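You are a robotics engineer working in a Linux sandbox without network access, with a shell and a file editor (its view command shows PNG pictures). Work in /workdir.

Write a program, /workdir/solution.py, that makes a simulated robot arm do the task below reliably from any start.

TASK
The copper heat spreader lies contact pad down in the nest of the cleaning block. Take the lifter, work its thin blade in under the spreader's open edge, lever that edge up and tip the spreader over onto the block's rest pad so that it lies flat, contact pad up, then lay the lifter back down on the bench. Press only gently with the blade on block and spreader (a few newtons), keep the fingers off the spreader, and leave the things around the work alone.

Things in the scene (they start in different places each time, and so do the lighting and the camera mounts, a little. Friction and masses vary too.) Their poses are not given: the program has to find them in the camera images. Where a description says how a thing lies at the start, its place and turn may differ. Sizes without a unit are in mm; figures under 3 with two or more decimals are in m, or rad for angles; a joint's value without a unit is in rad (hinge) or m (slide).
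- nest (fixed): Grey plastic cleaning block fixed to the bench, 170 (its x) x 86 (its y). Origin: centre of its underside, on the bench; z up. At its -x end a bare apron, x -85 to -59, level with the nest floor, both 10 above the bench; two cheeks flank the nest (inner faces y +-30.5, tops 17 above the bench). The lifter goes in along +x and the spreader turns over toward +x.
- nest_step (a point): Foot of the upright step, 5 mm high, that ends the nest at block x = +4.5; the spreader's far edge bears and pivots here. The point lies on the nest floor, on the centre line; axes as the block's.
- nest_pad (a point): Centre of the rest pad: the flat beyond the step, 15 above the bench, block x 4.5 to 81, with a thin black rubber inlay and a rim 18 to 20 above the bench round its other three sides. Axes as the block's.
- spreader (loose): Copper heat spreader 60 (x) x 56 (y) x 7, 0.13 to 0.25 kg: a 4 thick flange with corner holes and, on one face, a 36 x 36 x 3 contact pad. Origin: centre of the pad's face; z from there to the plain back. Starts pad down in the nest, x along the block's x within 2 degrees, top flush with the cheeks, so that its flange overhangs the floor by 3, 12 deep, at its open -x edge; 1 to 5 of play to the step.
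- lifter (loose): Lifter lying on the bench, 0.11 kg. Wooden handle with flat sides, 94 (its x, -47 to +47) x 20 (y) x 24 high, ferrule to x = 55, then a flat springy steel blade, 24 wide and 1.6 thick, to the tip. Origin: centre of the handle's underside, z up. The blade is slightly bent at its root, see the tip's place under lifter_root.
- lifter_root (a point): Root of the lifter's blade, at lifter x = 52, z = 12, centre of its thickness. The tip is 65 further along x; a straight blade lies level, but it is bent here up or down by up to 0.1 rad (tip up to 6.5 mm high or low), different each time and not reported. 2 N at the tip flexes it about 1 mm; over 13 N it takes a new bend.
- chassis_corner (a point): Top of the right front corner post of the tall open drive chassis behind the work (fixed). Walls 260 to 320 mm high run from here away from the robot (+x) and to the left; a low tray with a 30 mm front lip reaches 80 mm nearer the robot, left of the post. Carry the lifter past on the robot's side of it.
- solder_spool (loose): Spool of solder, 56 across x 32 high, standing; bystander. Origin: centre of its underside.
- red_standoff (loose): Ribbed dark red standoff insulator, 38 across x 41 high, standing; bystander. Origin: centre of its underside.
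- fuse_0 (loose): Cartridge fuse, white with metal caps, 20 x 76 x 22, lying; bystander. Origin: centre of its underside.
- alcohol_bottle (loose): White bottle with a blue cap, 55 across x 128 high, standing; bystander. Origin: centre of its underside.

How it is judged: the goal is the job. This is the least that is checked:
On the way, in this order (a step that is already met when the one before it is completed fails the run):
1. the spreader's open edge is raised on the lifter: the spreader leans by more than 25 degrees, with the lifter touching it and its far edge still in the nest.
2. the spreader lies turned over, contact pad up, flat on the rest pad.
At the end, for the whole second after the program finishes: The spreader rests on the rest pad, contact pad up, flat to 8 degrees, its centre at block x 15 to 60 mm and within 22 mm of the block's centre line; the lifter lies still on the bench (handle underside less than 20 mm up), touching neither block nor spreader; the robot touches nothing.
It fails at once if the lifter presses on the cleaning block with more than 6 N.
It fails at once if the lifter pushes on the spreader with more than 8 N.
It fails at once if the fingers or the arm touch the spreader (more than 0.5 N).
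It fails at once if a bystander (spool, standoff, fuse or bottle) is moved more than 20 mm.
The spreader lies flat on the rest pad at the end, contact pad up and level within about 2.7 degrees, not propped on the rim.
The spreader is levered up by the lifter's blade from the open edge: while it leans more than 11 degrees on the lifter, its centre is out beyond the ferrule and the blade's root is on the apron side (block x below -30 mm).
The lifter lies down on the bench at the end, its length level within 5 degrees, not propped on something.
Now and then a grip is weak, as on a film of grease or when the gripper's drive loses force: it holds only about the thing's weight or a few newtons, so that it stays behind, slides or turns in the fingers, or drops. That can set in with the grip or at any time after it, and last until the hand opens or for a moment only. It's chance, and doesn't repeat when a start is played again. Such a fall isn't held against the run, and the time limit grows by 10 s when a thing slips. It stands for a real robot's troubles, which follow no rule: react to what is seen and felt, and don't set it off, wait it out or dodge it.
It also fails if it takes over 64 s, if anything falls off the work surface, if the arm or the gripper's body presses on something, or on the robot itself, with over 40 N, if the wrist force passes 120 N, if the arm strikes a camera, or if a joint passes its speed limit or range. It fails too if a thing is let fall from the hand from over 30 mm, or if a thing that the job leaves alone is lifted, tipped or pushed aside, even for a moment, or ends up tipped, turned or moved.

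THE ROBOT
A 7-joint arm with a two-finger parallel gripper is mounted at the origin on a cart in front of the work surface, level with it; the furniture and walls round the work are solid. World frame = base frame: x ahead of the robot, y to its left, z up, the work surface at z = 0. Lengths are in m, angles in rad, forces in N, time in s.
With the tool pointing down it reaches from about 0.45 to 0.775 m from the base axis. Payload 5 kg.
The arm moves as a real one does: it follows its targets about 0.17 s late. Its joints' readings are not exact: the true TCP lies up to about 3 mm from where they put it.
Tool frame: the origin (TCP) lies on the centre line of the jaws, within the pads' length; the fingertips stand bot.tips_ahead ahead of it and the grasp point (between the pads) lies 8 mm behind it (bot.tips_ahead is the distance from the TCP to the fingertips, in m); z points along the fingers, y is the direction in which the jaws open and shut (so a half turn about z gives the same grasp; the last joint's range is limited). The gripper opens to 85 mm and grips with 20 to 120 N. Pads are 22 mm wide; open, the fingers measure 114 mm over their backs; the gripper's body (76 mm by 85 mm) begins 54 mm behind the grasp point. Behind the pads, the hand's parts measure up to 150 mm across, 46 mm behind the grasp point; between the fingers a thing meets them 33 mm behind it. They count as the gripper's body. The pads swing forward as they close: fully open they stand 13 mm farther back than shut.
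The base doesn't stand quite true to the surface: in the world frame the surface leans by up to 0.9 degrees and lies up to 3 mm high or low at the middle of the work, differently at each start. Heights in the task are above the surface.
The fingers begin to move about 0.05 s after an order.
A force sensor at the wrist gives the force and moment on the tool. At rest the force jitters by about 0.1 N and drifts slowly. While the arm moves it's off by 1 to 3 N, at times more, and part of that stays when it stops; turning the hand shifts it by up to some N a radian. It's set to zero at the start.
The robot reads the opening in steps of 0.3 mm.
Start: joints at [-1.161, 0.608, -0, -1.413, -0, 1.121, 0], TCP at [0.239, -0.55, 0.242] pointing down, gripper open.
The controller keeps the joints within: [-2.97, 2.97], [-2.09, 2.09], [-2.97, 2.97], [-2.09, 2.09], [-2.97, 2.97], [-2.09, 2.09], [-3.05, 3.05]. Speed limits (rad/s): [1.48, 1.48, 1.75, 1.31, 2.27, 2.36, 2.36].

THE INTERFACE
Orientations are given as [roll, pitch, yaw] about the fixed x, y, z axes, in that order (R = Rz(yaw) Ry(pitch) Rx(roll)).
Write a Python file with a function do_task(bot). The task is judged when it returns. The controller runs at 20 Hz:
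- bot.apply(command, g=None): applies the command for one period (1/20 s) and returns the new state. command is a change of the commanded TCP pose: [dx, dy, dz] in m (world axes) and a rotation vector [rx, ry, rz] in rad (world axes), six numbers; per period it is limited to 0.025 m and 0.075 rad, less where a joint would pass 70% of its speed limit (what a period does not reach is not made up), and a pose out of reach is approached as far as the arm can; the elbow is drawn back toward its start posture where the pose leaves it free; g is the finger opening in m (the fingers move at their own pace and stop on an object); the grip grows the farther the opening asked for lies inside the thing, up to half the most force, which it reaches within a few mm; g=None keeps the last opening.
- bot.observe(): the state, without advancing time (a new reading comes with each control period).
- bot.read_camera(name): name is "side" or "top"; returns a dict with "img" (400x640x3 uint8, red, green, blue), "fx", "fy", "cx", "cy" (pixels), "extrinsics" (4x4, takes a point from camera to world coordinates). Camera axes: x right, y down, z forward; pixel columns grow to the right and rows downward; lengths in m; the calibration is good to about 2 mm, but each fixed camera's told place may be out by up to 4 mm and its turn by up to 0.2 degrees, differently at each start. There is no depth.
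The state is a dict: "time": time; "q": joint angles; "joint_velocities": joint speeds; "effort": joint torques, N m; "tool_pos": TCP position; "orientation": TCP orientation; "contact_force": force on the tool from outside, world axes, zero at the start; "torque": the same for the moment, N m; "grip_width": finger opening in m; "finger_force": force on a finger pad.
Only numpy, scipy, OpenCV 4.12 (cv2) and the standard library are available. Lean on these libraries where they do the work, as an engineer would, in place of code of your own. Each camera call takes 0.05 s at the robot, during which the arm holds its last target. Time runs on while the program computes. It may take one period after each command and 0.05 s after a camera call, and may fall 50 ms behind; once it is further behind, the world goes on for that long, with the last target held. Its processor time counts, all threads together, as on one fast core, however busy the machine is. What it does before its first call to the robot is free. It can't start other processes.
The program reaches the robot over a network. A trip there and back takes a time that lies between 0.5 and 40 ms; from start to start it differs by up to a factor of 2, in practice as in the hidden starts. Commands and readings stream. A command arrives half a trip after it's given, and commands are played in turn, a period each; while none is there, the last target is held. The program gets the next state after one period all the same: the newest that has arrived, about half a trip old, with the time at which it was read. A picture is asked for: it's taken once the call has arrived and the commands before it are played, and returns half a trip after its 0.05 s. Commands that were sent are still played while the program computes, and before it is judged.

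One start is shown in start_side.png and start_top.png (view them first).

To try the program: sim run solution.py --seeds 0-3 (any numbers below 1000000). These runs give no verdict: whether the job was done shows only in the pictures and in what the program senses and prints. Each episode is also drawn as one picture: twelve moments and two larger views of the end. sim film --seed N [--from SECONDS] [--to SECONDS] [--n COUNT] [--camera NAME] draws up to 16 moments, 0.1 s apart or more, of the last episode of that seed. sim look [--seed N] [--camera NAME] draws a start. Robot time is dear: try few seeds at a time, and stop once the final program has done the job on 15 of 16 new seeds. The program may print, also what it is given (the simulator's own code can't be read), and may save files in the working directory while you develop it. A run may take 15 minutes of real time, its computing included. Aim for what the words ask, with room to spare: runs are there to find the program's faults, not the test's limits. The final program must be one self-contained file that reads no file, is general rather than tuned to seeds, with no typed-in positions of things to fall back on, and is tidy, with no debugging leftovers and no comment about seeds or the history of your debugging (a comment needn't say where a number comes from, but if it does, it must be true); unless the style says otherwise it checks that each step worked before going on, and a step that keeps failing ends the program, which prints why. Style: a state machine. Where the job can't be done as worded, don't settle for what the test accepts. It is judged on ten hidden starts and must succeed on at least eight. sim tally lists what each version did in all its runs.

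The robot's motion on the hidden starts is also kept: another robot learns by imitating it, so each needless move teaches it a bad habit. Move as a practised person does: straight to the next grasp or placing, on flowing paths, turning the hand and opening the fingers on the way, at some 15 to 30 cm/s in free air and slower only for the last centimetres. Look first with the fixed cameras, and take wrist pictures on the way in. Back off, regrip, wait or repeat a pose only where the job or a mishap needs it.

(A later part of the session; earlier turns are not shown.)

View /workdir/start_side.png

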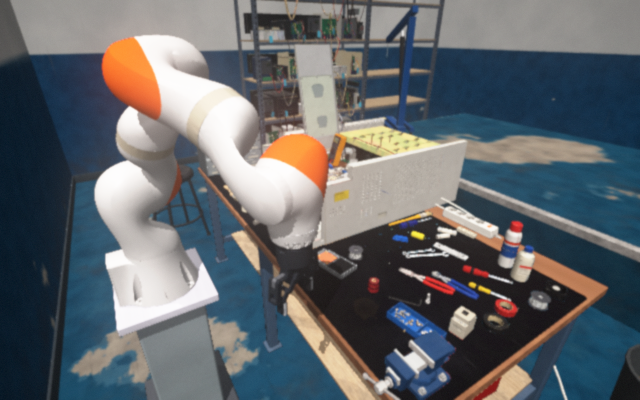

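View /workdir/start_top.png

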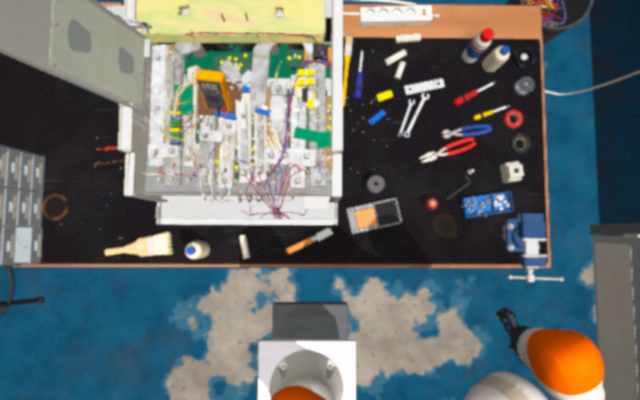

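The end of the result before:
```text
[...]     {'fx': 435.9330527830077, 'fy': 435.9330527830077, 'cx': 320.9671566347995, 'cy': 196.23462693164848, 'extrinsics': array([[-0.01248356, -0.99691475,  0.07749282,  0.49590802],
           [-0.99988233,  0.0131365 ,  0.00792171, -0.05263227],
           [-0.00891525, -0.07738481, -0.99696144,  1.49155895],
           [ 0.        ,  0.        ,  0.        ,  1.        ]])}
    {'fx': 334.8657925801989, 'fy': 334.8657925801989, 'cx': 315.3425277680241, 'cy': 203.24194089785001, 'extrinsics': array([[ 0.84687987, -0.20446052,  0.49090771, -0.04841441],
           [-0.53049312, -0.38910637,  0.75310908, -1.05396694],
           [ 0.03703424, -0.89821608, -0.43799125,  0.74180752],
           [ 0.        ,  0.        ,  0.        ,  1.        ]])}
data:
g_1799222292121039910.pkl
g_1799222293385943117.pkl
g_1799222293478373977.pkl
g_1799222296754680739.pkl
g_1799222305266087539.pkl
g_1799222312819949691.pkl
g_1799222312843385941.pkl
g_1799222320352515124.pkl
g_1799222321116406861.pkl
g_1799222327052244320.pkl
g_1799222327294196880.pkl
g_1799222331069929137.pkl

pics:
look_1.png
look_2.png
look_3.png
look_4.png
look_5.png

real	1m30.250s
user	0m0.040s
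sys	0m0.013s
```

```bash
cd /workdir; python3 - <<'E'
import re,os,pickle,cv2,numpy as np
t=open('grab.log').read()
for s,f in re.findall(r'seed (\d+):.*?(/workdir/data/g_\d+.pkl)',t,re.S): os.rename(f,f'data/s{s}.pkl')
def rect(c,img,z,x0=.35,x1=.8,y0=-.55,y1=.35,res=.001):
    X,Y=np.meshgrid(np.arange(x1,x0,-res),np.arange(y1,y0,-res),indexing='ij')
    P=np.stack([X,Y,0*X+z],-1);E=c['extrinsics'];p=(P-E[:3,3])@E[:3,:3]
    return cv2.remap(img,(p[...,0]/p[...,2]*c['fx']+c['cx']).astype('f4'),(p[...,1]/p[...,2]*c['fy']+c['cy']).astype('f4'),cv2.INTER_CUBIC)
o=[]
for s in range(12):
    d=pickle.load(open(f'data/s{s}.pkl','rb'));im=np.mean([c['img'] for c in d['top']],0).astype('u1')
    o.append(rect(d['top'][0],im,.015,res=.0014)[...,::-1])
cv2.imwrite('z.png',np.vstack([np.hstack(o[i:i+3]) for i in range(0,12,3)]))
E
```

View /workdir/z.png

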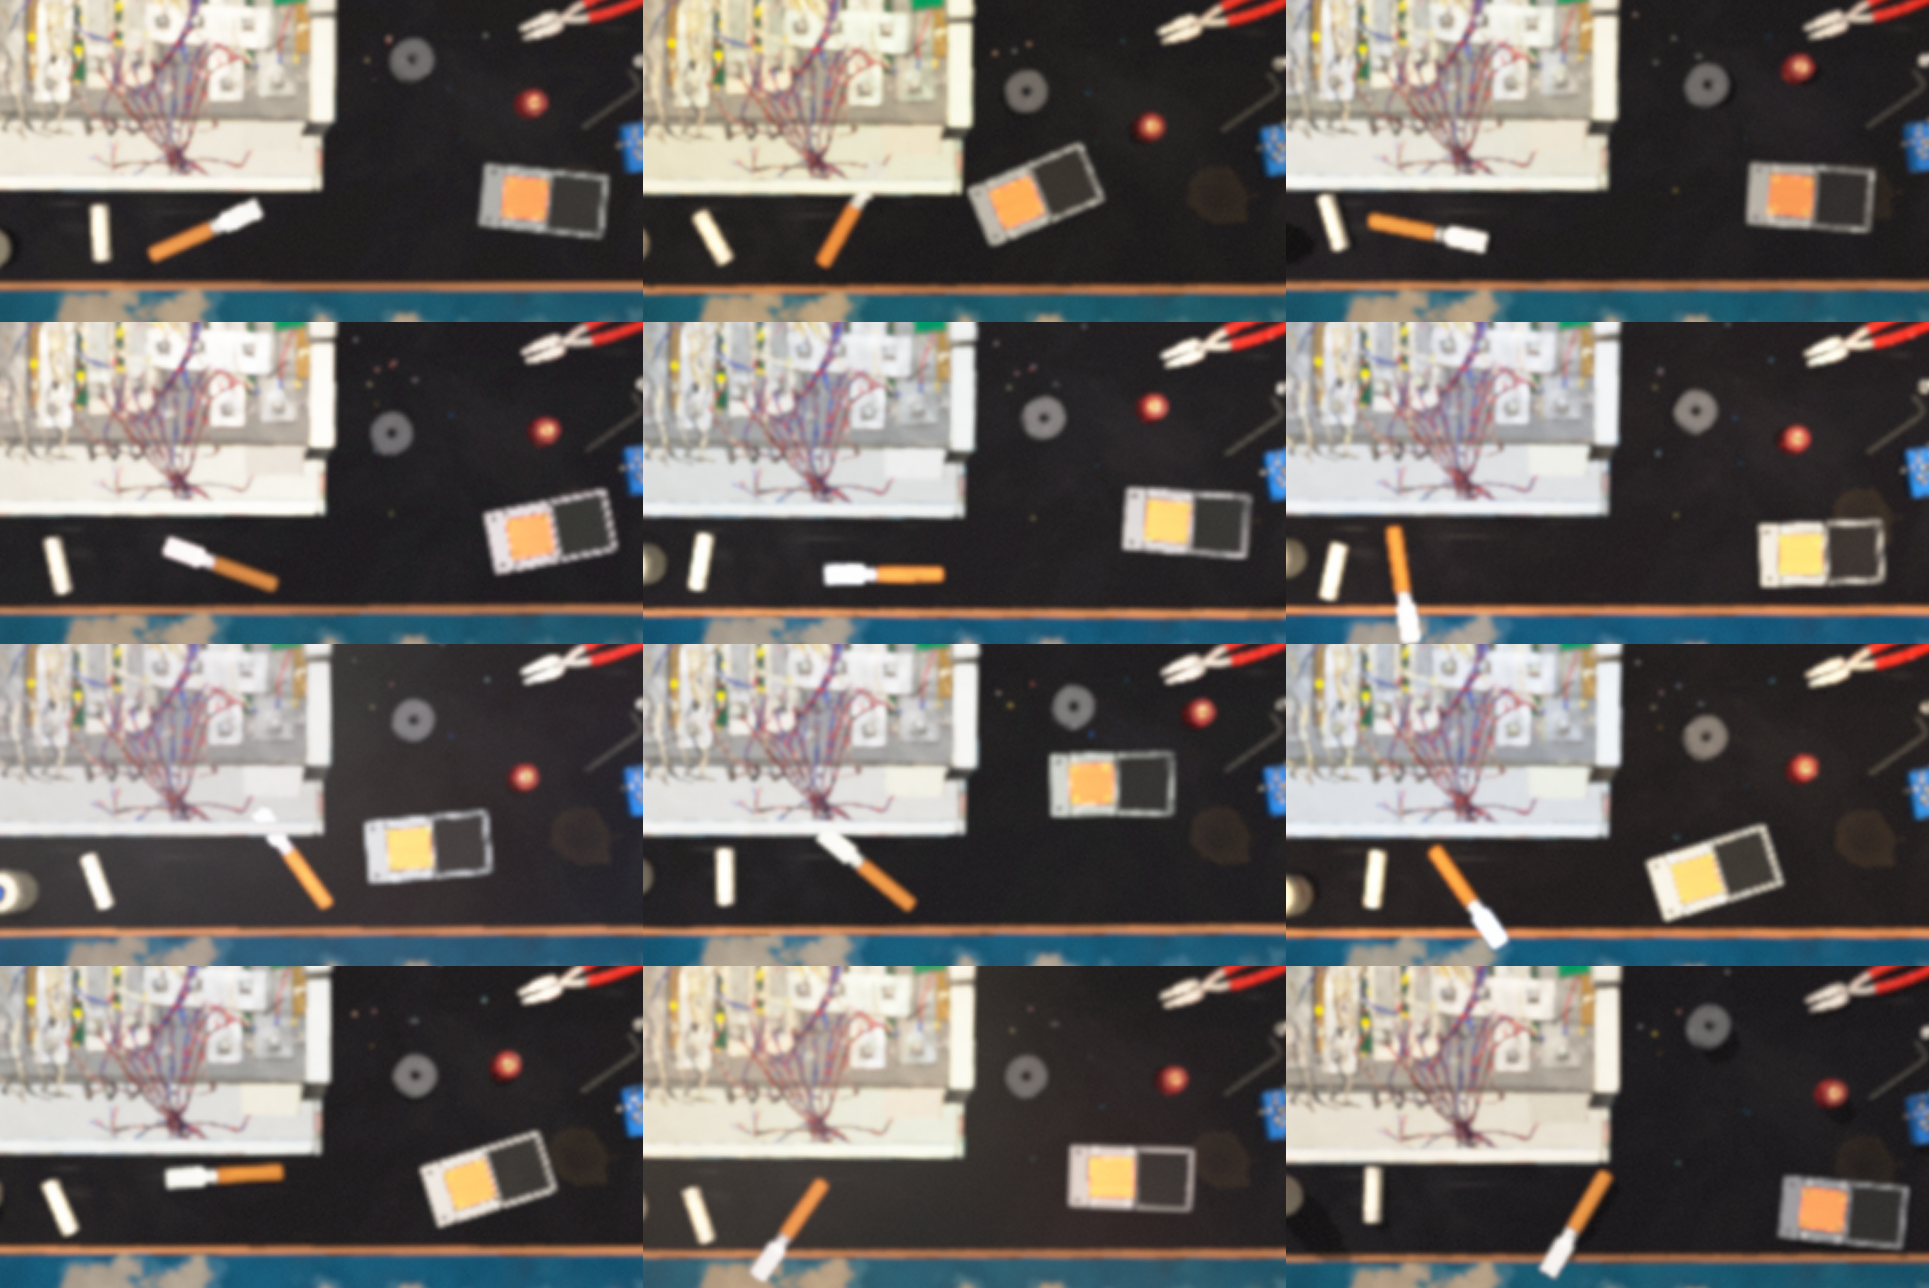

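```bash
cd /workdir; cat > util.py <<'E'
import pickle,cv2,numpy as np
def rect(c,img,z,x0=.35,x1=.8,y0=-.55,y1=.35,res=.001):
    X,Y=np.meshgrid(np.arange(x1,x0,-res),np.arange(y1,y0,-res),indexing='ij')
    P=np.stack([X,Y,0*X+z],-1);E=c['extrinsics'];p=(P-E[:3,3])@E[:3,:3]
    return cv2.remap(img,(p[...,0]/p[...,2]*c['fx']+c['cx']).astype('f4'),(p[...,1]/p[...,2]*c['fy']+c['cy']).astype('f4'),cv2.INTER_CUBIC)
def load(s):
    d=pickle.load(open(f'data/s{s}.pkl','rb'))
    return [dict(d[n][0],img=np.mean([c['img'] for c in d[n]],0).astype('u1')) for n in('top','side')]
E
python3 - <<'E'
from util import *
o=[]
for s in (1,6,7):
    t,c=load(s)
    a=rect(t,t['img'],.015,.38,.68,-.15,.15,.0005)[:600,:600,::-1]
    a=(255*(a/255.)**2.5).astype('u1')
    b=cv2.resize(c['img'][170:290,230:350,::-1],None,fx=5,fy=5,interpolation=cv2.INTER_CUBIC)
    o.append(np.vstack([a,b]))
cv2.imwrite('z.png',np.hstack(o))
E
```

View /workdir/z.png

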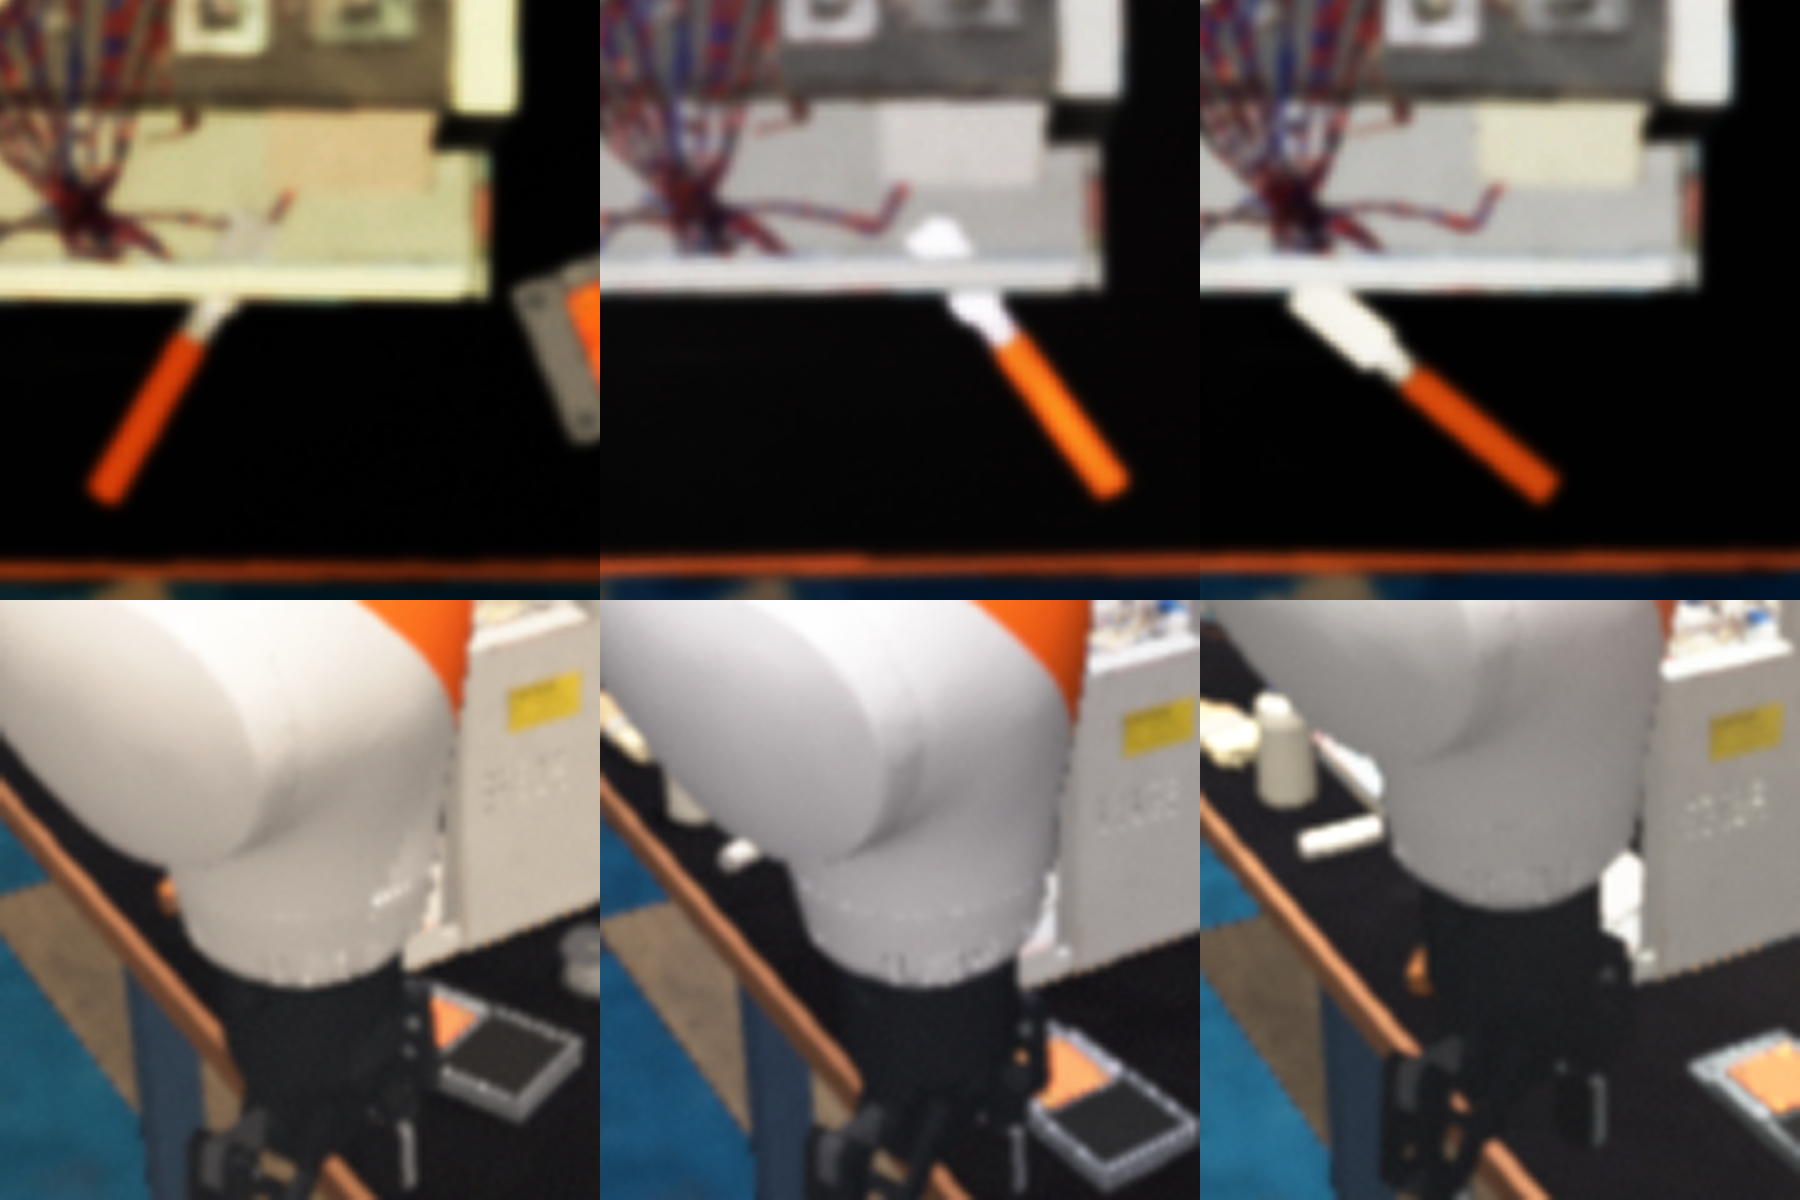

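```bash
cd /workdir; time (for s in $(seq 12 59); do f=$(sim look --seed $s --camera top | awk '{print $2}'); mv $f data/look_$s.png; done); python3 - <<'E'
from util import *
o=[cv2.imread(f'data/look_{s}.png')[150:290,190:470] for s in range(12,60)]
cv2.imwrite('z.png',cv2.resize(np.vstack([np.hstack(o[i:i+6]) for i in range(0,48,6)]),None,fx=1.15,fy=1.15))
# average rectified views of the chassis
def vplane(c,img,y,x0=.48,x1=.8,z0=-.02,z1=.36,res=.0005):
    Z,X=np.meshgrid(np.arange(z1,z0,-res),np.arange(x0,x1,res),indexing='ij')
    P=np.stack([X,0*X+y,Z],-1);E=c['extrinsics'];p=(P-E[:3,3])@E[:3,:3]
    return cv2.remap(img,(p[...,0]/p[...,2]*c['fx']+c['cx']).astype('f4'),(p[...,1]/p[...,2]*c['fy']+c['cy']).astype('f4'),cv2.INTER_CUBIC)
L=[load(s) for s in range(12)]
a=np.median([vplane(c,c['img'],-.10) for t,c in L],0)
b=np.mean([rect(t,t['img'],.0,.42,.8,-.2,.12,.0005) for t,c in L],0)
b2=np.mean([rect(t,t['img'],.3,.42,.8,-.2,.12,.0005) for t,c in L],0)
print(a.shape,b.shape)
cv2.imwrite('z2.png',np.hstack([x[:760] for x in(a,b,b2)])[...,::-1].astype('u1'))
E
```

View /workdir/z.png

View /workdir/z2.png

```text
(760, 641, 3) (761, 640, 3)

real	4m17.295s
user	0m1.877s
sys	0m1.192s
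```

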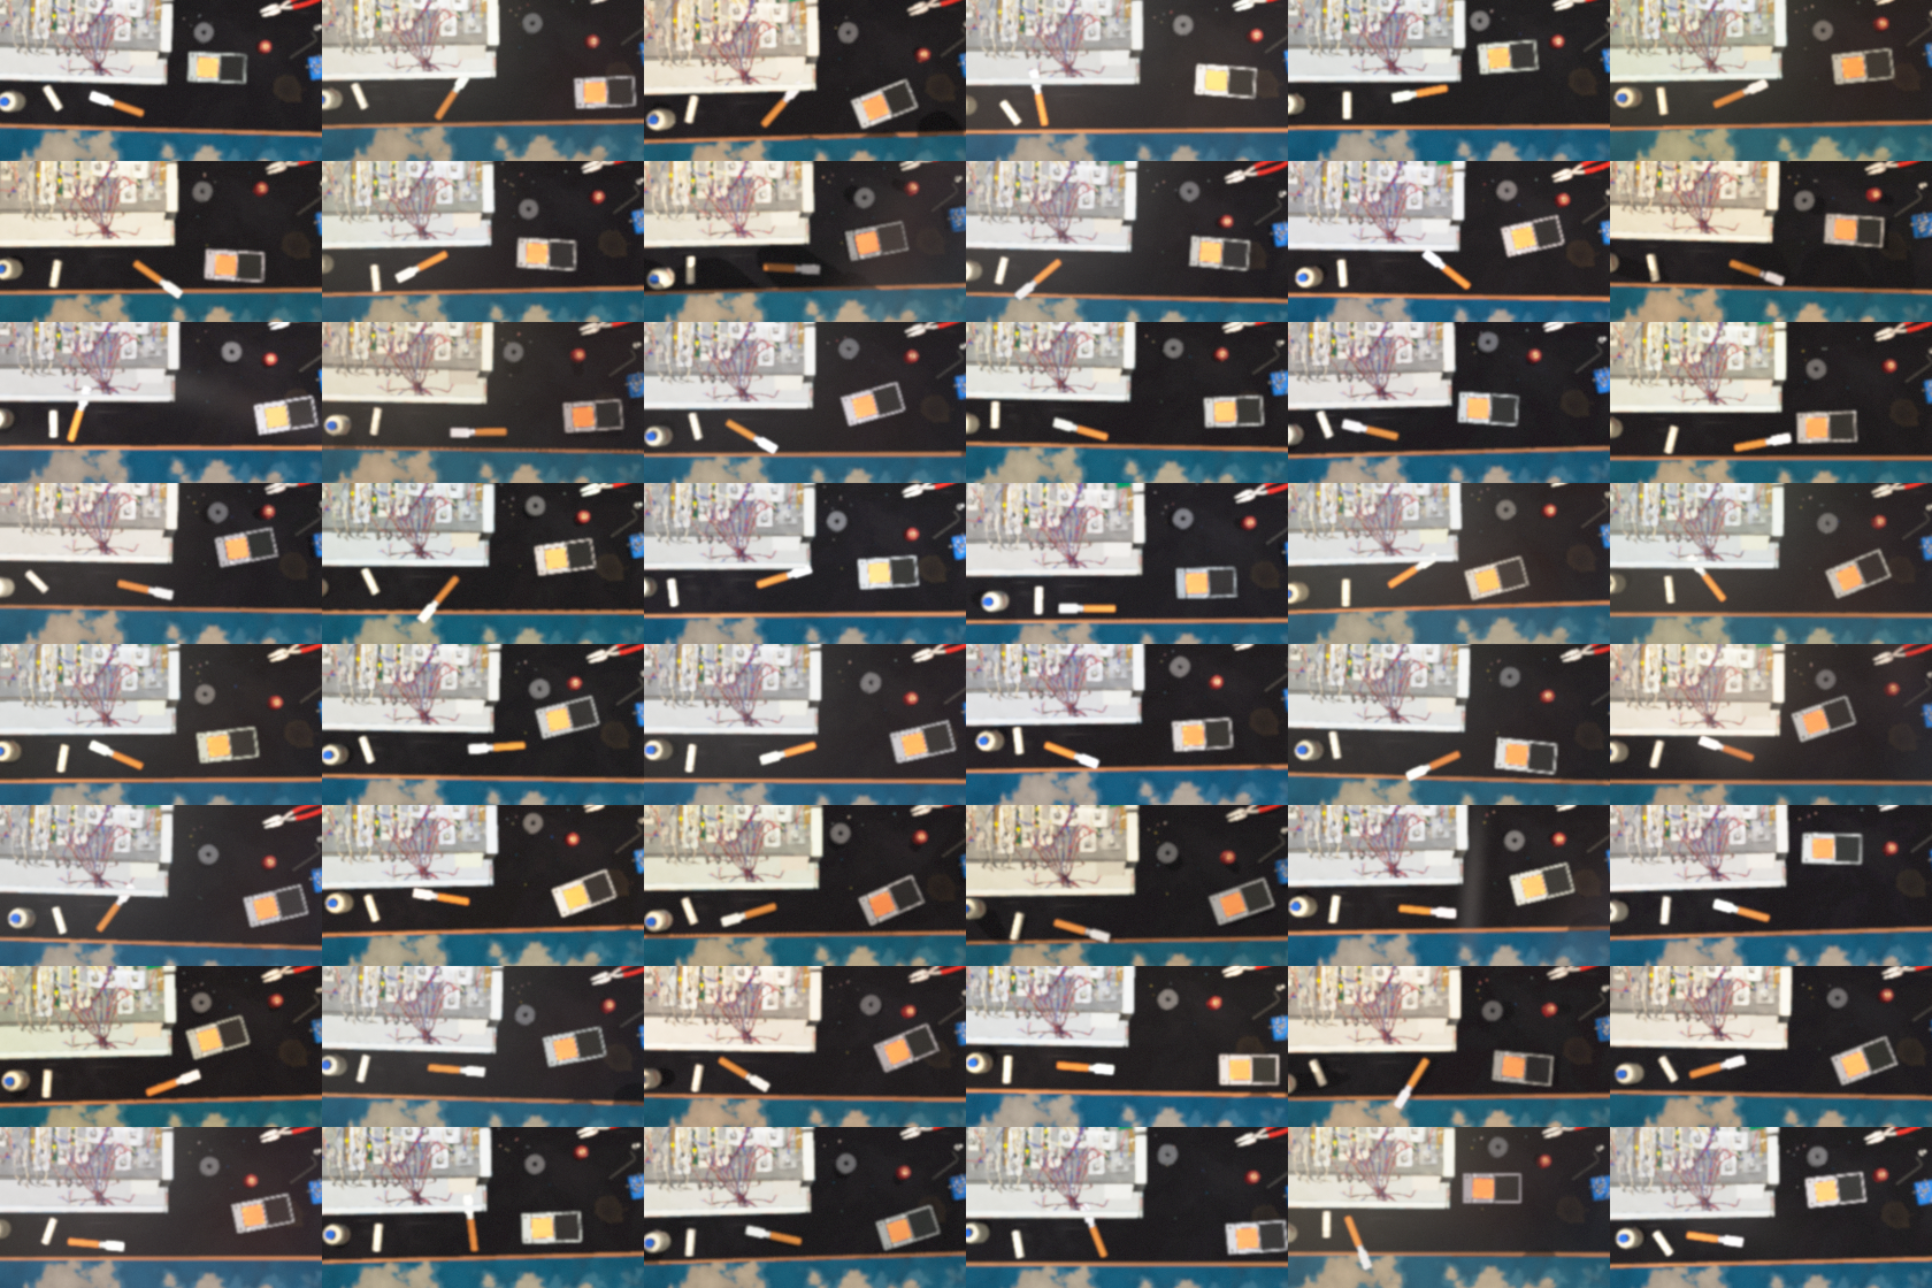

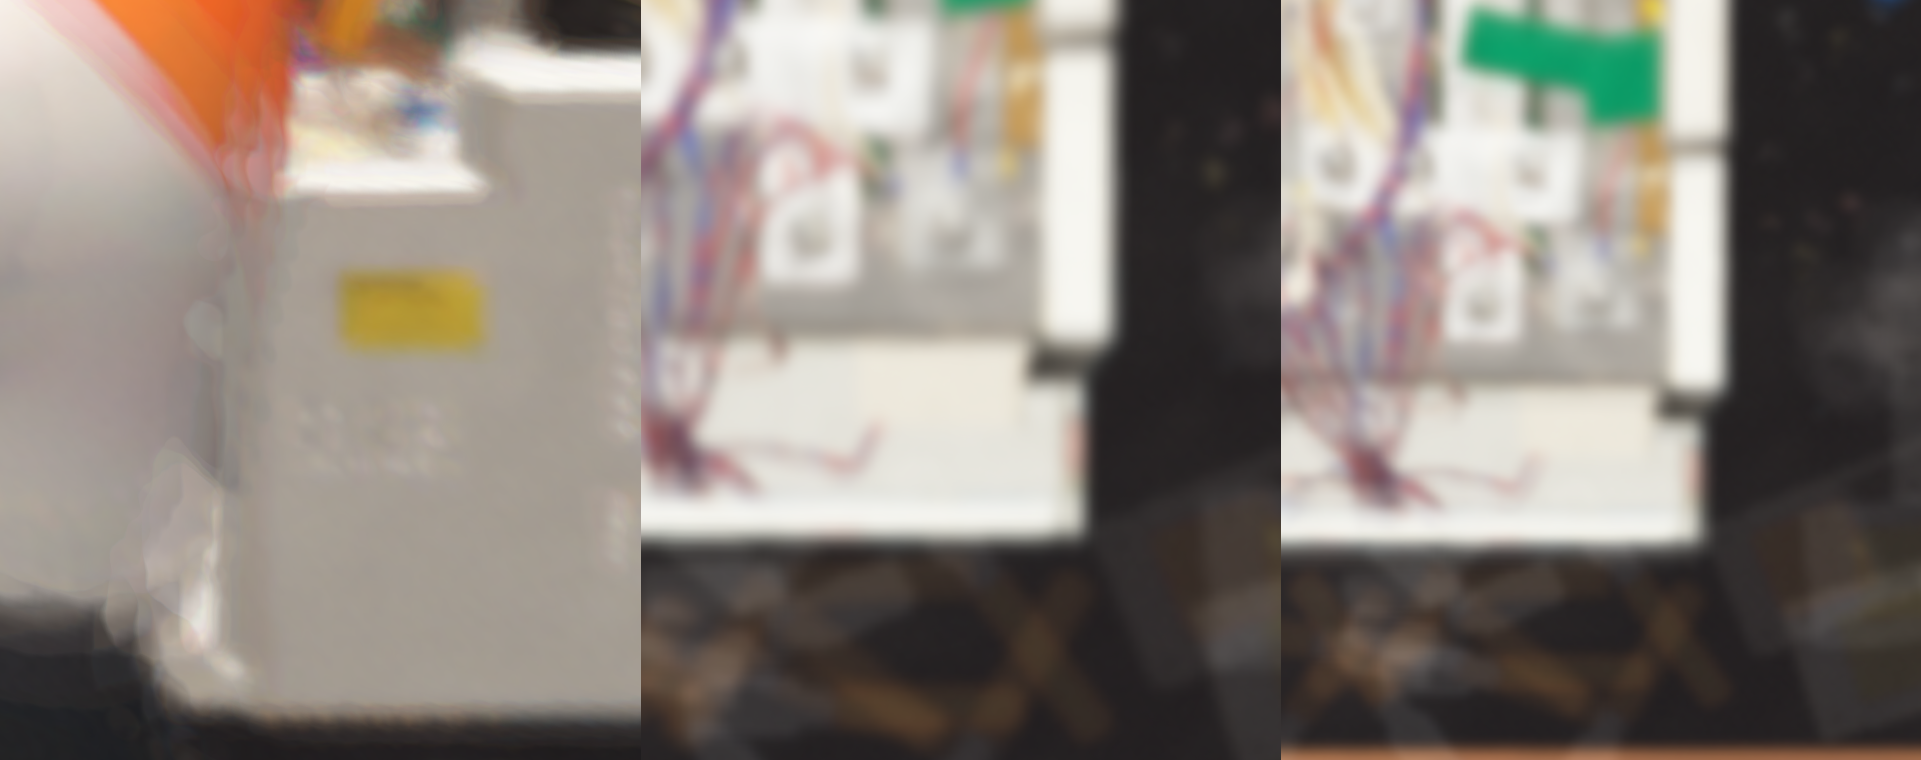

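```bash
cd /workdir; python3 - <<'E'
from util import *
o=[]
for s in (0,3,5,8):
    t,c=load(s)
    a=rect(t,t['img'],.015,.42,.62,-.52,-.2,.0007)[:280,:450,::-1]
    b=rect(t,t['img'],.015,.36,.56,-.09,.23,.0007)[:280,:450,::-1]
    d=rect(c,c['img'],.017,.42,.62,-.52,-.2,.0007)[:280,:450,::-1]
    o.append(np.vstack([a,b,d]))
cv2.imwrite('z.png',np.hstack(o))
t,c=load(4);np.set_printoptions(linewidth=220)
def px(c,P):
    E=c['extrinsics'];p=(np.array(P)-E[:3,3])@E[:3,:3];return int(p[0]/p[2]*c['fx']+c['cx']),int(p[1]/p[2]*c['fy']+c['cy'])
u,v=px(t,[.447,.01,.015]);print(t['img'][v,u-30:u+30].T);print(t['img'][v-8:v+20,u-15].T,t['img'][v-8:v+20,u+12].T,sep='\n')
u,v=px(t,[.52,-.41,.015]);print(t['img'][v,u-30:u+30].T)
E
```

View /workdir/z.png

```text
[[ 42  43  42  58 121 204 247 253 254 254 254 254 254 254 254 254 254 254 254 254 254 253 252 252 250 248 245 246 250 252 253 253 253 253 253 253 253 253 253 252 252 251 251 250 250 251 251 251 252 252 252 252 252 248
  223 149  75  39  36  35]
 [ 38  39  38  56 121 206 248 254 254 254 254 254 254 254 254 254 254 254 254 254 254 253 252 251 248 244 228 199 186 187 188 190 190 191 190 191 192 192 190 187 184 183 182 181 180 181 183 184 185 186 188 187 186 173
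  140  94  50  31  32  33]
 [ 39  39  41  58 123 210 249 254 254 254 254 254 254 254 254 254 254 254 254 254 254 253 252 251 249 242 219 159 108  94  89  91  92  90  90  91  91  91  90  90  88  88  87  85  85  86  88  88  88  87  89  88  88  83
   69  51  37  34  34  34]]
[[ 36  38  36  53 120 214 250 254 254 254 254 253 244 175  85  43  37  38  39  40  37  37  50  97 163 212 208 171]
 [ 33  35  36  53 118 213 250 254 254 254 254 254 245 177  84  41  32  34  37  36  34  35  38  66 108 140 141 133]
 [ 36  37  37  54 120 215 251 254 254 254 254 254 246 181  87  41  35  37  38  36  35  36  37  50  72  92  98 111]]
[[ 36  37  35  47  98 177 236 249 251 249 241 203 123  57  37  35  36  37  34  36  34  46  89 154 206 213 178 110]
 [ 33  35  31  35  62 111 154 179 182 177 163 128  79  41  32  33  31  32  30  32  31  36  59 102 137 143 128 105]
 [ 35  35  34  33  39  56  74  84  87  85  78  63  45  35  35  32  34  34  34  35  34  35  46  68  90  98 106 118]]
[[ 37  37  37  46  91 152 199 221 224 224 224 224 221 228 247 253 254 254 254 254 254 254 254 254 254 254 254 254 254 254 254 249 228 179 114  68  57  55  55  55  56  57  55  53  57  59  57  58  56  57  57  56  61  78
  103 119 110  84  57  46]
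 [ 35  33  34  45  88 147 194 215 219 220 220 219 209 196 200 217 224 223 223 223 223 221 222 221 221 220 219 219 219 219 213 202 191 162 108  66  55  53  55  53  54  54  56  53  56  56  55  55  55  54  55  55  58  75
  101 115 106  79  51  40]
 [ 36  35  36  43  88 146 192 214 218 219 219 218 204 173 135 125 127 124 124 124 124 124 124 124 124 122 122 122 122 124 126 144 167 155 105  64  53  50  52  51  52  51  50  49  52  54  53  53  52  53  54  53  56  74
  100 114 104  77  50  40]]
```

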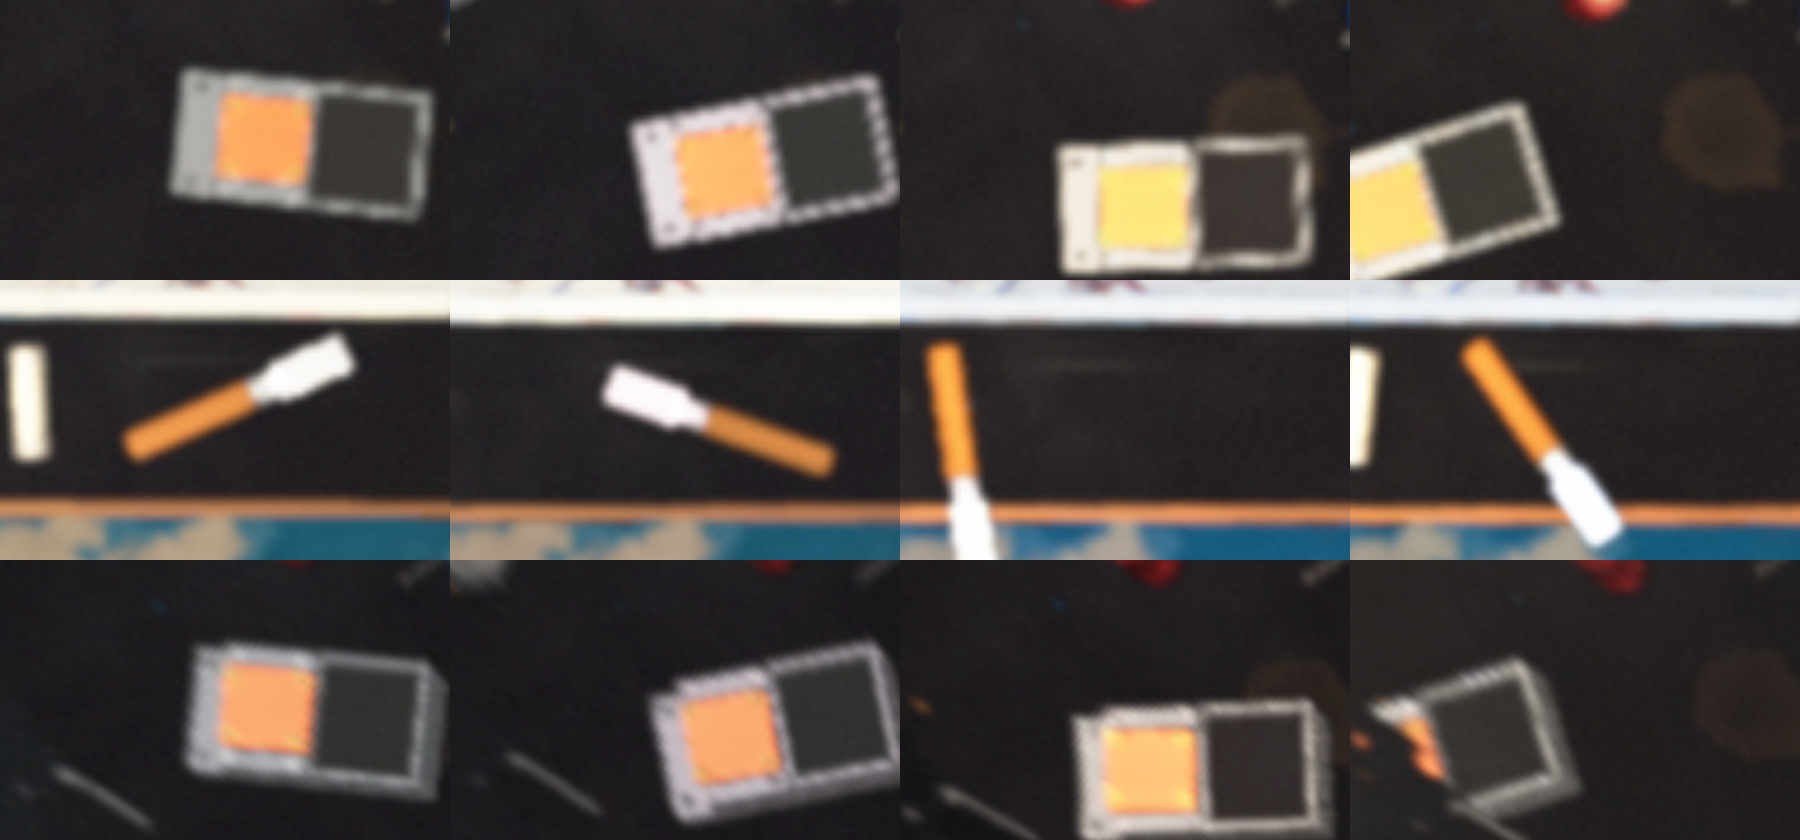

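```bash
cd /workdir; cat > vis.py <<'E'
import cv2
import numpy as np
from scipy.optimize import least_squares
from scipy.spatial.transform import Rotation as Rot
from scipy.special import ndtr
MM=1e-3
class Failure(Exception): pass

def unit(heading):
    return np.array([np.cos(heading), np.sin(heading), 0.0])

def rot(heading, pitch=0.0):
    return Rot.from_euler("yz", [pitch, heading]).as_matrix()

def rectangle(x0, x1, half_width, z):
    return MM * np.array([[x0, -half_width, z], [x1, -half_width, z], [x1, half_width, z], [x0, half_width, z]])

class View:
    def __init__(self, shot):
        self.img = shot["img"].astype(np.float32)
        self.R, self.eye = shot["extrinsics"][:3, :3], shot["extrinsics"][:3, 3]
        self.focal = np.array([shot["fx"], shot["fy"]])
        self.centre = np.array([shot["cx"], shot["cy"]])

    def project(self, points):
        p = (points - self.eye) @ self.R
        return p[..., :2] / p[..., 2:] * self.focal + self.centre

    def unproject(self, pixels, z):
        xy = (np.asarray(pixels, float) - self.centre) / self.focal
        ray = np.concatenate([xy, np.ones_like(xy[..., :1])], -1) @ self.R.T
        return self.eye + ray * (z - self.eye[2]) / ray[..., 2:]

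    def sample(self, points):
        uv = self.project(points).astype(np.float32)
        return cv2.remap(self.img, uv[..., 0], uv[..., 1], cv2.INTER_LINEAR)

    def colour(self, points):
        return np.median(self.sample(points.reshape(1, -1, 3))[0], axis=0)

    def pixels_round(self, points, margin):
        mask = np.zeros(self.img.shape[:2], np.uint8)
        hull = cv2.convexHull(np.round(self.project(points)).astype(np.int32))
        cv2.fillConvexPoly(mask, hull, 1)
        cv2.polylines(mask, [hull], True, 1, 2 * margin)
        v, u = np.nonzero(mask)
        return np.column_stack([u, v]).astype(float), self.img[v, u]

    def cover(self, points, pixels):
        uv = self.project(points)
        ring = uv[cv2.convexHull(uv.astype(np.float32), returnPoints=False).ravel()]
        edge = np.roll(ring, -1, 0) - ring
        inward = edge[:, ::-1] * [-1, 1] / np.linalg.norm(edge, axis=1, keepdims=True)
        return ndtr((pixels @ inward.T - (ring * inward).sum(1)) / 0.95).prod(1)

    def fit(self, shapes, guess, margin=3):
        pixels, seen = self.pixels_round(np.vstack(shapes(guess)), margin)
        def residual(params):
            layers = np.ones((len(pixels), 1))
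            for shape in shapes(params):
                cover = self.cover(shape, pixels)[:, None]
                layers = np.hstack([layers * (1 - cover), cover])
            return (layers @ np.linalg.lstsq(layers, seen, rcond=None)[0] - seen).ravel()
        result = least_squares(residual, guess, loss="soft_l1", f_scale=15, x_scale=MM, xtol=1e-4, ftol=1e-3, max_nfev=15)
        self.dbg=(pixels,seen,result.fun.reshape(-1,3))
        return result.x, 1 - np.var(result.fun) / seen.var(0).mean()

CELL=2*MM
def bench_grid(z):
    x, y = np.meshgrid(np.arange(0.33, 0.85, CELL), np.arange(-0.65, 0.5, CELL), indexing="ij")
    return np.stack([x, y, np.full_like(x, z)], -1)

def orange_patches(view, z):
    grid = bench_grid(z)
    r, g, b = view.sample(grid).transpose(2, 0, 1)
    mask = (r - b > 0.3 * r + 12) & (g - b > 0.15 * (r - b)) & (r > 1.02 * g)
    mask = cv2.morphologyEx(mask.astype(np.uint8), cv2.MORPH_OPEN, cv2.getStructuringElement(cv2.MORPH_ELLIPSE, (7, 7)))
    count, labels = cv2.connectedComponents(mask)
    for k in range(1, count):
        points = grid[labels == k]
        spread, axes = np.linalg.eigh(np.cov(points[:, :2].T))
        width, length = np.sqrt(12 * spread) / MM
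        yield points.mean(0) * [1, 1, 0], np.arctan2(axes[1, 1], axes[0, 1]), length, width

def placed(params, shapes):
    R = rot(params[2])
    return [s @ R.T + [params[0], params[1], 0] for s in shapes]

def block_shapes(params):
    body = [rectangle(-85, 85, 43, 0), rectangle(-85, 85, 43, 10), rectangle(-59,85,43,18)]
    return placed(params, [np.vstack(body), rectangle(7, 81, 39, 16), rectangle(-55.5, 4.5, 28, 17) + [-params[3], params[4], 0]])

def find_block(view):
    best = None
    for centre, _, length, width in orange_patches(view, 17 * MM):
        if not (45 < width and length < 78): continue
        def likeness(heading):
            R = rot(heading)
            inlay = view.colour(centre + rectangle(50, 95, 25, 15) @ R.T).mean()
            rim = view.sample((centre + MM*np.array([[[x, y, 18] for x in range(40, 110, 10) for y in (-41, 41)]+[[x,y,10] for x in (-48,-40) for y in (-25,0,25)]]) @ R.T)).mean()
            return rim - inlay
        heading = max(np.radians(np.arange(-180, 180, 4)), key=likeness)
        origin = centre + 28.5 * MM * unit(heading)
        params, quality = view.fit(block_shapes, [origin[0], origin[1], heading, 3 * MM, 0])
        if best is None or quality > best[1]: best = params, quality
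    return best

def lifter_shapes(params):
    return placed(params, [rectangle(45, 66, 7.5, 18), np.vstack([rectangle(-47, 47, 10, 3), rectangle(-47, 47, 10, 22)])])

def find_lifter(view):
    best=None
    for centre, heading, length, width in orange_patches(view, 20 * MM):
        if not (70 < length < 115 and 14 < width < 32): continue
        def steel(h):
            return view.colour(centre + rectangle(52, 60, 3, 15) @ rot(h).T)[2]-view.colour(centre + rectangle(-62, -56, 3, 15) @ rot(h).T)[2]
        heading = max(heading, heading + np.pi, key=steel)
        params, quality = view.fit(lifter_shapes, [centre[0], centre[1], heading],2)
        if best is None or quality > best[1]: best = params, quality
    return best
E
cat > vt.py <<'E'
from util import *; from vis import *; import time,sys,os
np.set_printoptions(precision=4,suppress=True,linewidth=200)
t0,_=load(0)
def shot(s):
    if s<12: return pickle.load(open(f'data/s{s}.pkl','rb'))['top'][0]
    if os.path.exists(f'data/w{s}.png'): return dict(t0,img=cv2.imread(f'data/w{s}.png')[...,::-1])
    im=cv2.imread(f'data/look_{s}.png' if s<60 else 'start_top.png')
    a=cv2.cvtColor(t0['img'],cv2.COLOR_RGB2GRAY);b=cv2.cvtColor(im,cv2.COLOR_BGR2GRAY)
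    m=np.zeros_like(a);m[30:275,100:560]=255;m[30:195,110:345]=0
    S=cv2.SIFT_create(contrastThreshold=.02);k1,d1=S.detectAndCompute(a,m);k2,d2=S.detectAndCompute(b,None)
    M=[x for x,y in cv2.BFMatcher().knnMatch(d1,d2,2) if x.distance<.75*y.distance]
    A,_=cv2.estimateAffine2D(np.float32([k2[x.trainIdx].pt for x in M]),np.float32([k1[x.queryIdx].pt for x in M]),ransacReprojThreshold=1.5)
    im=cv2.warpAffine(im,A,(640,400),flags=cv2.INTER_CUBIC);cv2.imwrite(f'data/w{s}.png',im)
    return dict(t0,img=im[...,::-1])
if __name__=='__main__':
  out={}
  for s in range(61):
    v=View(shot(s));t=time.process_time();b=find_block(v);l=find_lifter(v)
    out[s]=(b[0],l[0])
    print(s,b[0][:2],'%.1f play %.1f dy %.1f q %.2f |'%(np.degrees(b[0][2]),b[0][3]*1e3,b[0][4]*1e3,b[1]),l[0][:2],'%.1f q %.2f'%(np.degrees(l[0][2]),l[1]),'t %.2f'%(time.process_time()-t))
  pickle.dump(out,open('data/poses.pkl','wb'))
E
OMP_NUM_THREADS=1 python3 vt.py
```

```text
0 [ 0.5189 -0.4112] -95.0 play 2.1 dy 1.8 q 0.94 | [0.4635 0.0922] 294.0 q 0.84 t 0.15
1 [ 0.5276 -0.1994] -67.3 play 3.8 dy 0.4 q 0.96 | [0.4752 0.0746] 330.2 q 0.78 t 0.14
2 [ 0.5242 -0.3834] -92.7 play 2.1 dy 1.6 q 0.94 | [0.4826 0.1848] 258.5 q 0.85 t 0.17
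3 [ 0.5056 -0.4209] -78.0 play 4.8 dy 1.3 q 0.95 | [0.4486 0.0107] 70.0 q 0.82 t 0.17
4 [ 0.5197 -0.411 ] -94.0 play 2.9 dy 0.1 q 0.94 | [ 0.4473 -0.0186] 90.2 q 0.82 t 0.16
5 [ 0.477  -0.3995] -88.2 play 4.8 dy -0.7 q 0.92 | [0.4642 0.1934] -170.7 q 0.80 t 0.17
6 [ 0.5162 -0.2484] -84.8 play -0.2 dy 0.1 q 0.94 | [ 0.4753 -0.0791] 36.4 q 0.84 t 0.14
7 [ 0.6041 -0.3063] -89.5 play 3.4 dy 1.3 q 0.96 | [0.4654 0.013 ] 50.3 q 0.81 t 0.24
8 [ 0.4802 -0.2493] -72.3 play 0.6 dy -0.2 q 0.95 | [0.4744 0.1169] -144.5 q 0.87 t 0.13
9 [ 0.5024 -0.3333] -72.3 play 1.9 dy 0.7 q 0.96 | [0.5098 0.0051] 93.6 q 0.84 t 0.14
10 [ 0.5039 -0.3328] -92.1 play 2.8 dy -0.4 q 0.96 | [0.4565 0.1277] 145.7 q 0.83 t 0.12
11 [ 0.4559 -0.4303] -95.4 play 5.0 dy 0.7 q 0.95 | [ 0.4672 -0.0717] 149.4 q 0.83 t 0.12
12 [ 0.587  -0.2499] -91.7 play 3.3 dy 0.3 q 0.94 | [0.4608 0.0132] 72.1 q 0.85 t 0.11
13 [ 0.4866 -0.4144] -89.2 play 5.4 dy 0.4 q 0.94 | [0.4631 0.0436] 325.4 q 0.82 t 0.13
14 [ 0.4865 -0.2959] -69.3 play 2.0 dy 1.9 q 0.97 | [0.4711 0.021 ] 317.6 q 0.86 t 0.14
15 [ 0.54   -0.3476] -95.7 play 3.0 dy -1.1 q 0.95 | [0.4654 0.1859] 11.5 q 0.84 t 0.15
16 [ 0.6066 -0.2391] -86.1 play 2.0 dy -1.8 q 0.96 | [ 0.5058 -0.0088] 100.4 q 0.84 t 0.13
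17 [ 0.5659 -0.3373] -85.0 play 4.5 dy -0.0 q 0.95 | [0.4824 0.0496] 291.9 q 0.86 t 0.15
18 [ 0.4717 -0.2754] -94.1 play 0.7 dy 0.1 q 0.93 | [ 0.4535 -0.0218] 234.0 q 0.85 t 0.09
19 [ 0.5045 -0.2632] -94.2 play 4.4 dy 1.3 q 0.93 | [0.4905 0.0781] 116.4 q 0.84 t 0.10
20 [ 0.5382 -0.3026] -80.4 play 3.8 dy -0.5 q 0.95 | [ 0.4662 -0.0158] 266.0 q 0.76 t 0.07
21 [ 0.5348 -0.3646] -96.0 play 3.0 dy 0.0 q 0.93 | [0.4683 0.1478] 132.4 q 0.84 t 0.08
22 [ 0.5827 -0.318 ] -76.4 play 3.4 dy 0.9 q 0.94 | [ 0.4605 -0.0909] 53.1 q 0.87 t 0.10
23 [ 0.5764 -0.3476] -92.7 play 1.7 dy -0.3 q 0.95 | [ 0.4548 -0.0268] 251.7 q 0.81 t 0.09
24 [ 0.495  -0.4228] -80.0 play 3.0 dy 0.0 q 0.95 | [0.469  0.1887] 342.6 q 0.86 t 0.08
25 [ 0.5018 -0.4189] -83.5 play 5.4 dy 0.5 q 0.95 | [ 0.4502 -0.1106] 92.2 q 0.85 t 0.10
26 [ 0.5464 -0.2771] -74.9 play 1.1 dy 0.2 q 0.95 | [0.47   0.1077] 239.7 q 0.81 t 0.17
27 [ 0.5093 -0.4128] -86.9 play 2.3 dy -0.5 q 0.93 | [0.4387 0.0115] 74.9 q 0.81 t 0.14
28 [ 0.5211 -0.2077] -95.2 play 4.9 dy -0.3 q 0.93 | [0.4594 0.1059] 74.7 q 0.86 t 0.13
29 [ 0.4908 -0.2302] -88.7 play 4.7 dy -1.1 q 0.93 | [ 0.4392 -0.0091] 280.5 q 0.86 t 0.18
30 [ 0.5837 -0.32  ] -78.1 play 2.7 dy 0.8 q 0.93 | [0.4619 0.0102] 258.1 q 0.87 t 0.14
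31 [ 0.5611 -0.3297] -81.8 play 3.2 dy -1.2 q 0.92 | [0.4595 0.0231] 140.2 q 0.80 t 0.16
32 [ 0.5215 -0.3313] -86.3 play 2.3 dy 1.2 q 0.93 | [0.5014 0.0071] 287.1 q 0.84 t 0.16
33 [ 0.5102 -0.2826] -89.0 play 3.3 dy -0.5 q 0.94 | [0.438  0.0351] 88.9 q 0.88 t 0.14
34 [ 0.4822 -0.2105] -76.4 play 2.6 dy 0.8 q 0.98 | [0.4957 0.0602] 300.9 q 0.81 t 0.14
35 [ 0.519  -0.3326] -67.6 play 4.4 dy -0.3 q 0.98 | [0.4816 0.0909] 37.8 q 0.77 t 0.15
36 [ 0.4999 -0.2483] -84.6 play 2.1 dy -0.7 q 0.93 | [0.4582 0.0476] 65.5 q 0.83 t 0.13
37 [ 0.5821 -0.3191] -75.1 play 3.7 dy -0.3 q 0.94 | [ 0.4934 -0.1425] 95.3 q 0.83 t 0.14
38 [ 0.5112 -0.4004] -77.0 play 1.9 dy -0.2 q 0.97 | [ 0.4897 -0.0439] 105.9 q 0.88 t 0.09
39 [ 0.4975 -0.2778] -87.5 play 2.2 dy -0.1 q 0.94 | [0.4582 0.1354] 248.6 q 0.82 t 0.10
40 [ 0.4692 -0.2752] -95.0 play 2.3 dy 0.7 q 0.93 | [ 0.4503 -0.0389] 115.0 q 0.86 t 0.12
41 [ 0.5845 -0.2291] -71.3 play 1.1 dy -0.3 q 0.95 | [0.4847 0.0271] 70.6 q 0.81 t 0.11
42 [ 0.5148 -0.4156] -75.4 play 5.5 dy 1.5 q 0.97 | [0.4725 0.0706] 324.9 q 0.83 t 0.13
43 [ 0.5037 -0.3694] -70.7 play 2.0 dy 0.2 q 0.97 | [0.4973 0.0214] 78.9 q 0.82 t 0.10
44 [ 0.4973 -0.3128] -67.1 play 5.5 dy 0.4 q 0.96 | [0.4735 0.0736] 106.5 q 0.88 t 0.10
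45 [ 0.5072 -0.4141] -71.3 play 3.1 dy 1.0 q 0.97 | [0.4401 0.0873] 253.0 q 0.84 t 0.11
46 [ 0.5293 -0.3304] -76.1 play 1.3 dy 0.5 q 0.95 | [0.4604 0.0378] 263.3 q 0.84 t 0.10
47 [ 0.6397 -0.2345] -93.3 play 1.1 dy -0.8 q 0.96 | [0.4578 0.0032] 72.5 q 0.87 t 0.08
48 [ 0.5831 -0.239 ] -75.3 play 2.1 dy 0.5 q 0.94 | [ 0.4396 -0.0704] 288.7 q 0.84 t 0.09
49 [ 0.5596 -0.3307] -77.6 play 2.4 dy -0.9 q 0.94 | [0.4845 0.0459] 266.4 q 0.85 t 0.08
50 [ 0.5494 -0.371 ] -66.9 play 4.4 dy 0.7 q 0.97 | [0.4843 0.1381] 239.8 q 0.85 t 0.12
51 [ 0.4722 -0.458 ] -87.7 play 3.0 dy 0.0 q 0.94 | [0.4727 0.055 ] 266.1 q 0.86 t 0.09
52 [ 0.4819 -0.297 ] -96.1 play 2.7 dy 1.1 q 0.95 | [0.4679 0.0132] 147.8 q 0.82 t 0.12
53 [ 0.5023 -0.3217] -67.9 play 5.3 dy 1.0 q 0.97 | [0.4697 0.1343] 287.0 q 0.85 t 0.10
54 [ 0.531 -0.383] -78.1 play 5.0 dy 0.5 q 0.96 | [0.4439 0.1459] 264.4 q 0.87 t 0.13
55 [ 0.4795 -0.2902] -87.3 play 3.0 dy 2.1 q 0.92 | [ 0.4677 -0.0564] 5.5 q 0.84 t 0.15
56 [ 0.4804 -0.3884] -74.0 play 3.3 dy 0.2 q 0.97 | [ 0.4611 -0.021 ] 76.1 q 0.85 t 0.12
57 [ 0.4773 -0.4295] -85.7 play 3.8 dy -0.7 q 0.95 | [0.4677 0.0335] 21.2 q 0.85 t 0.14
58 [ 0.5954 -0.2288] -90.3 play 0.4 dy -1.5 q 0.96 | [0.4639 0.1797] -156.0 q 0.86 t 0.16
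59 [ 0.6092 -0.2854] -84.7 play 4.1 dy -0.7 q 0.94 | [0.4759 0.1109] 261.1 q 0.85 t 0.12
60 [ 0.5667 -0.2225] -78.0 play 4.0 dy -1.1 q 0.92 | [0.4679 0.0247] 295.0 q 0.81 t 0.12
```

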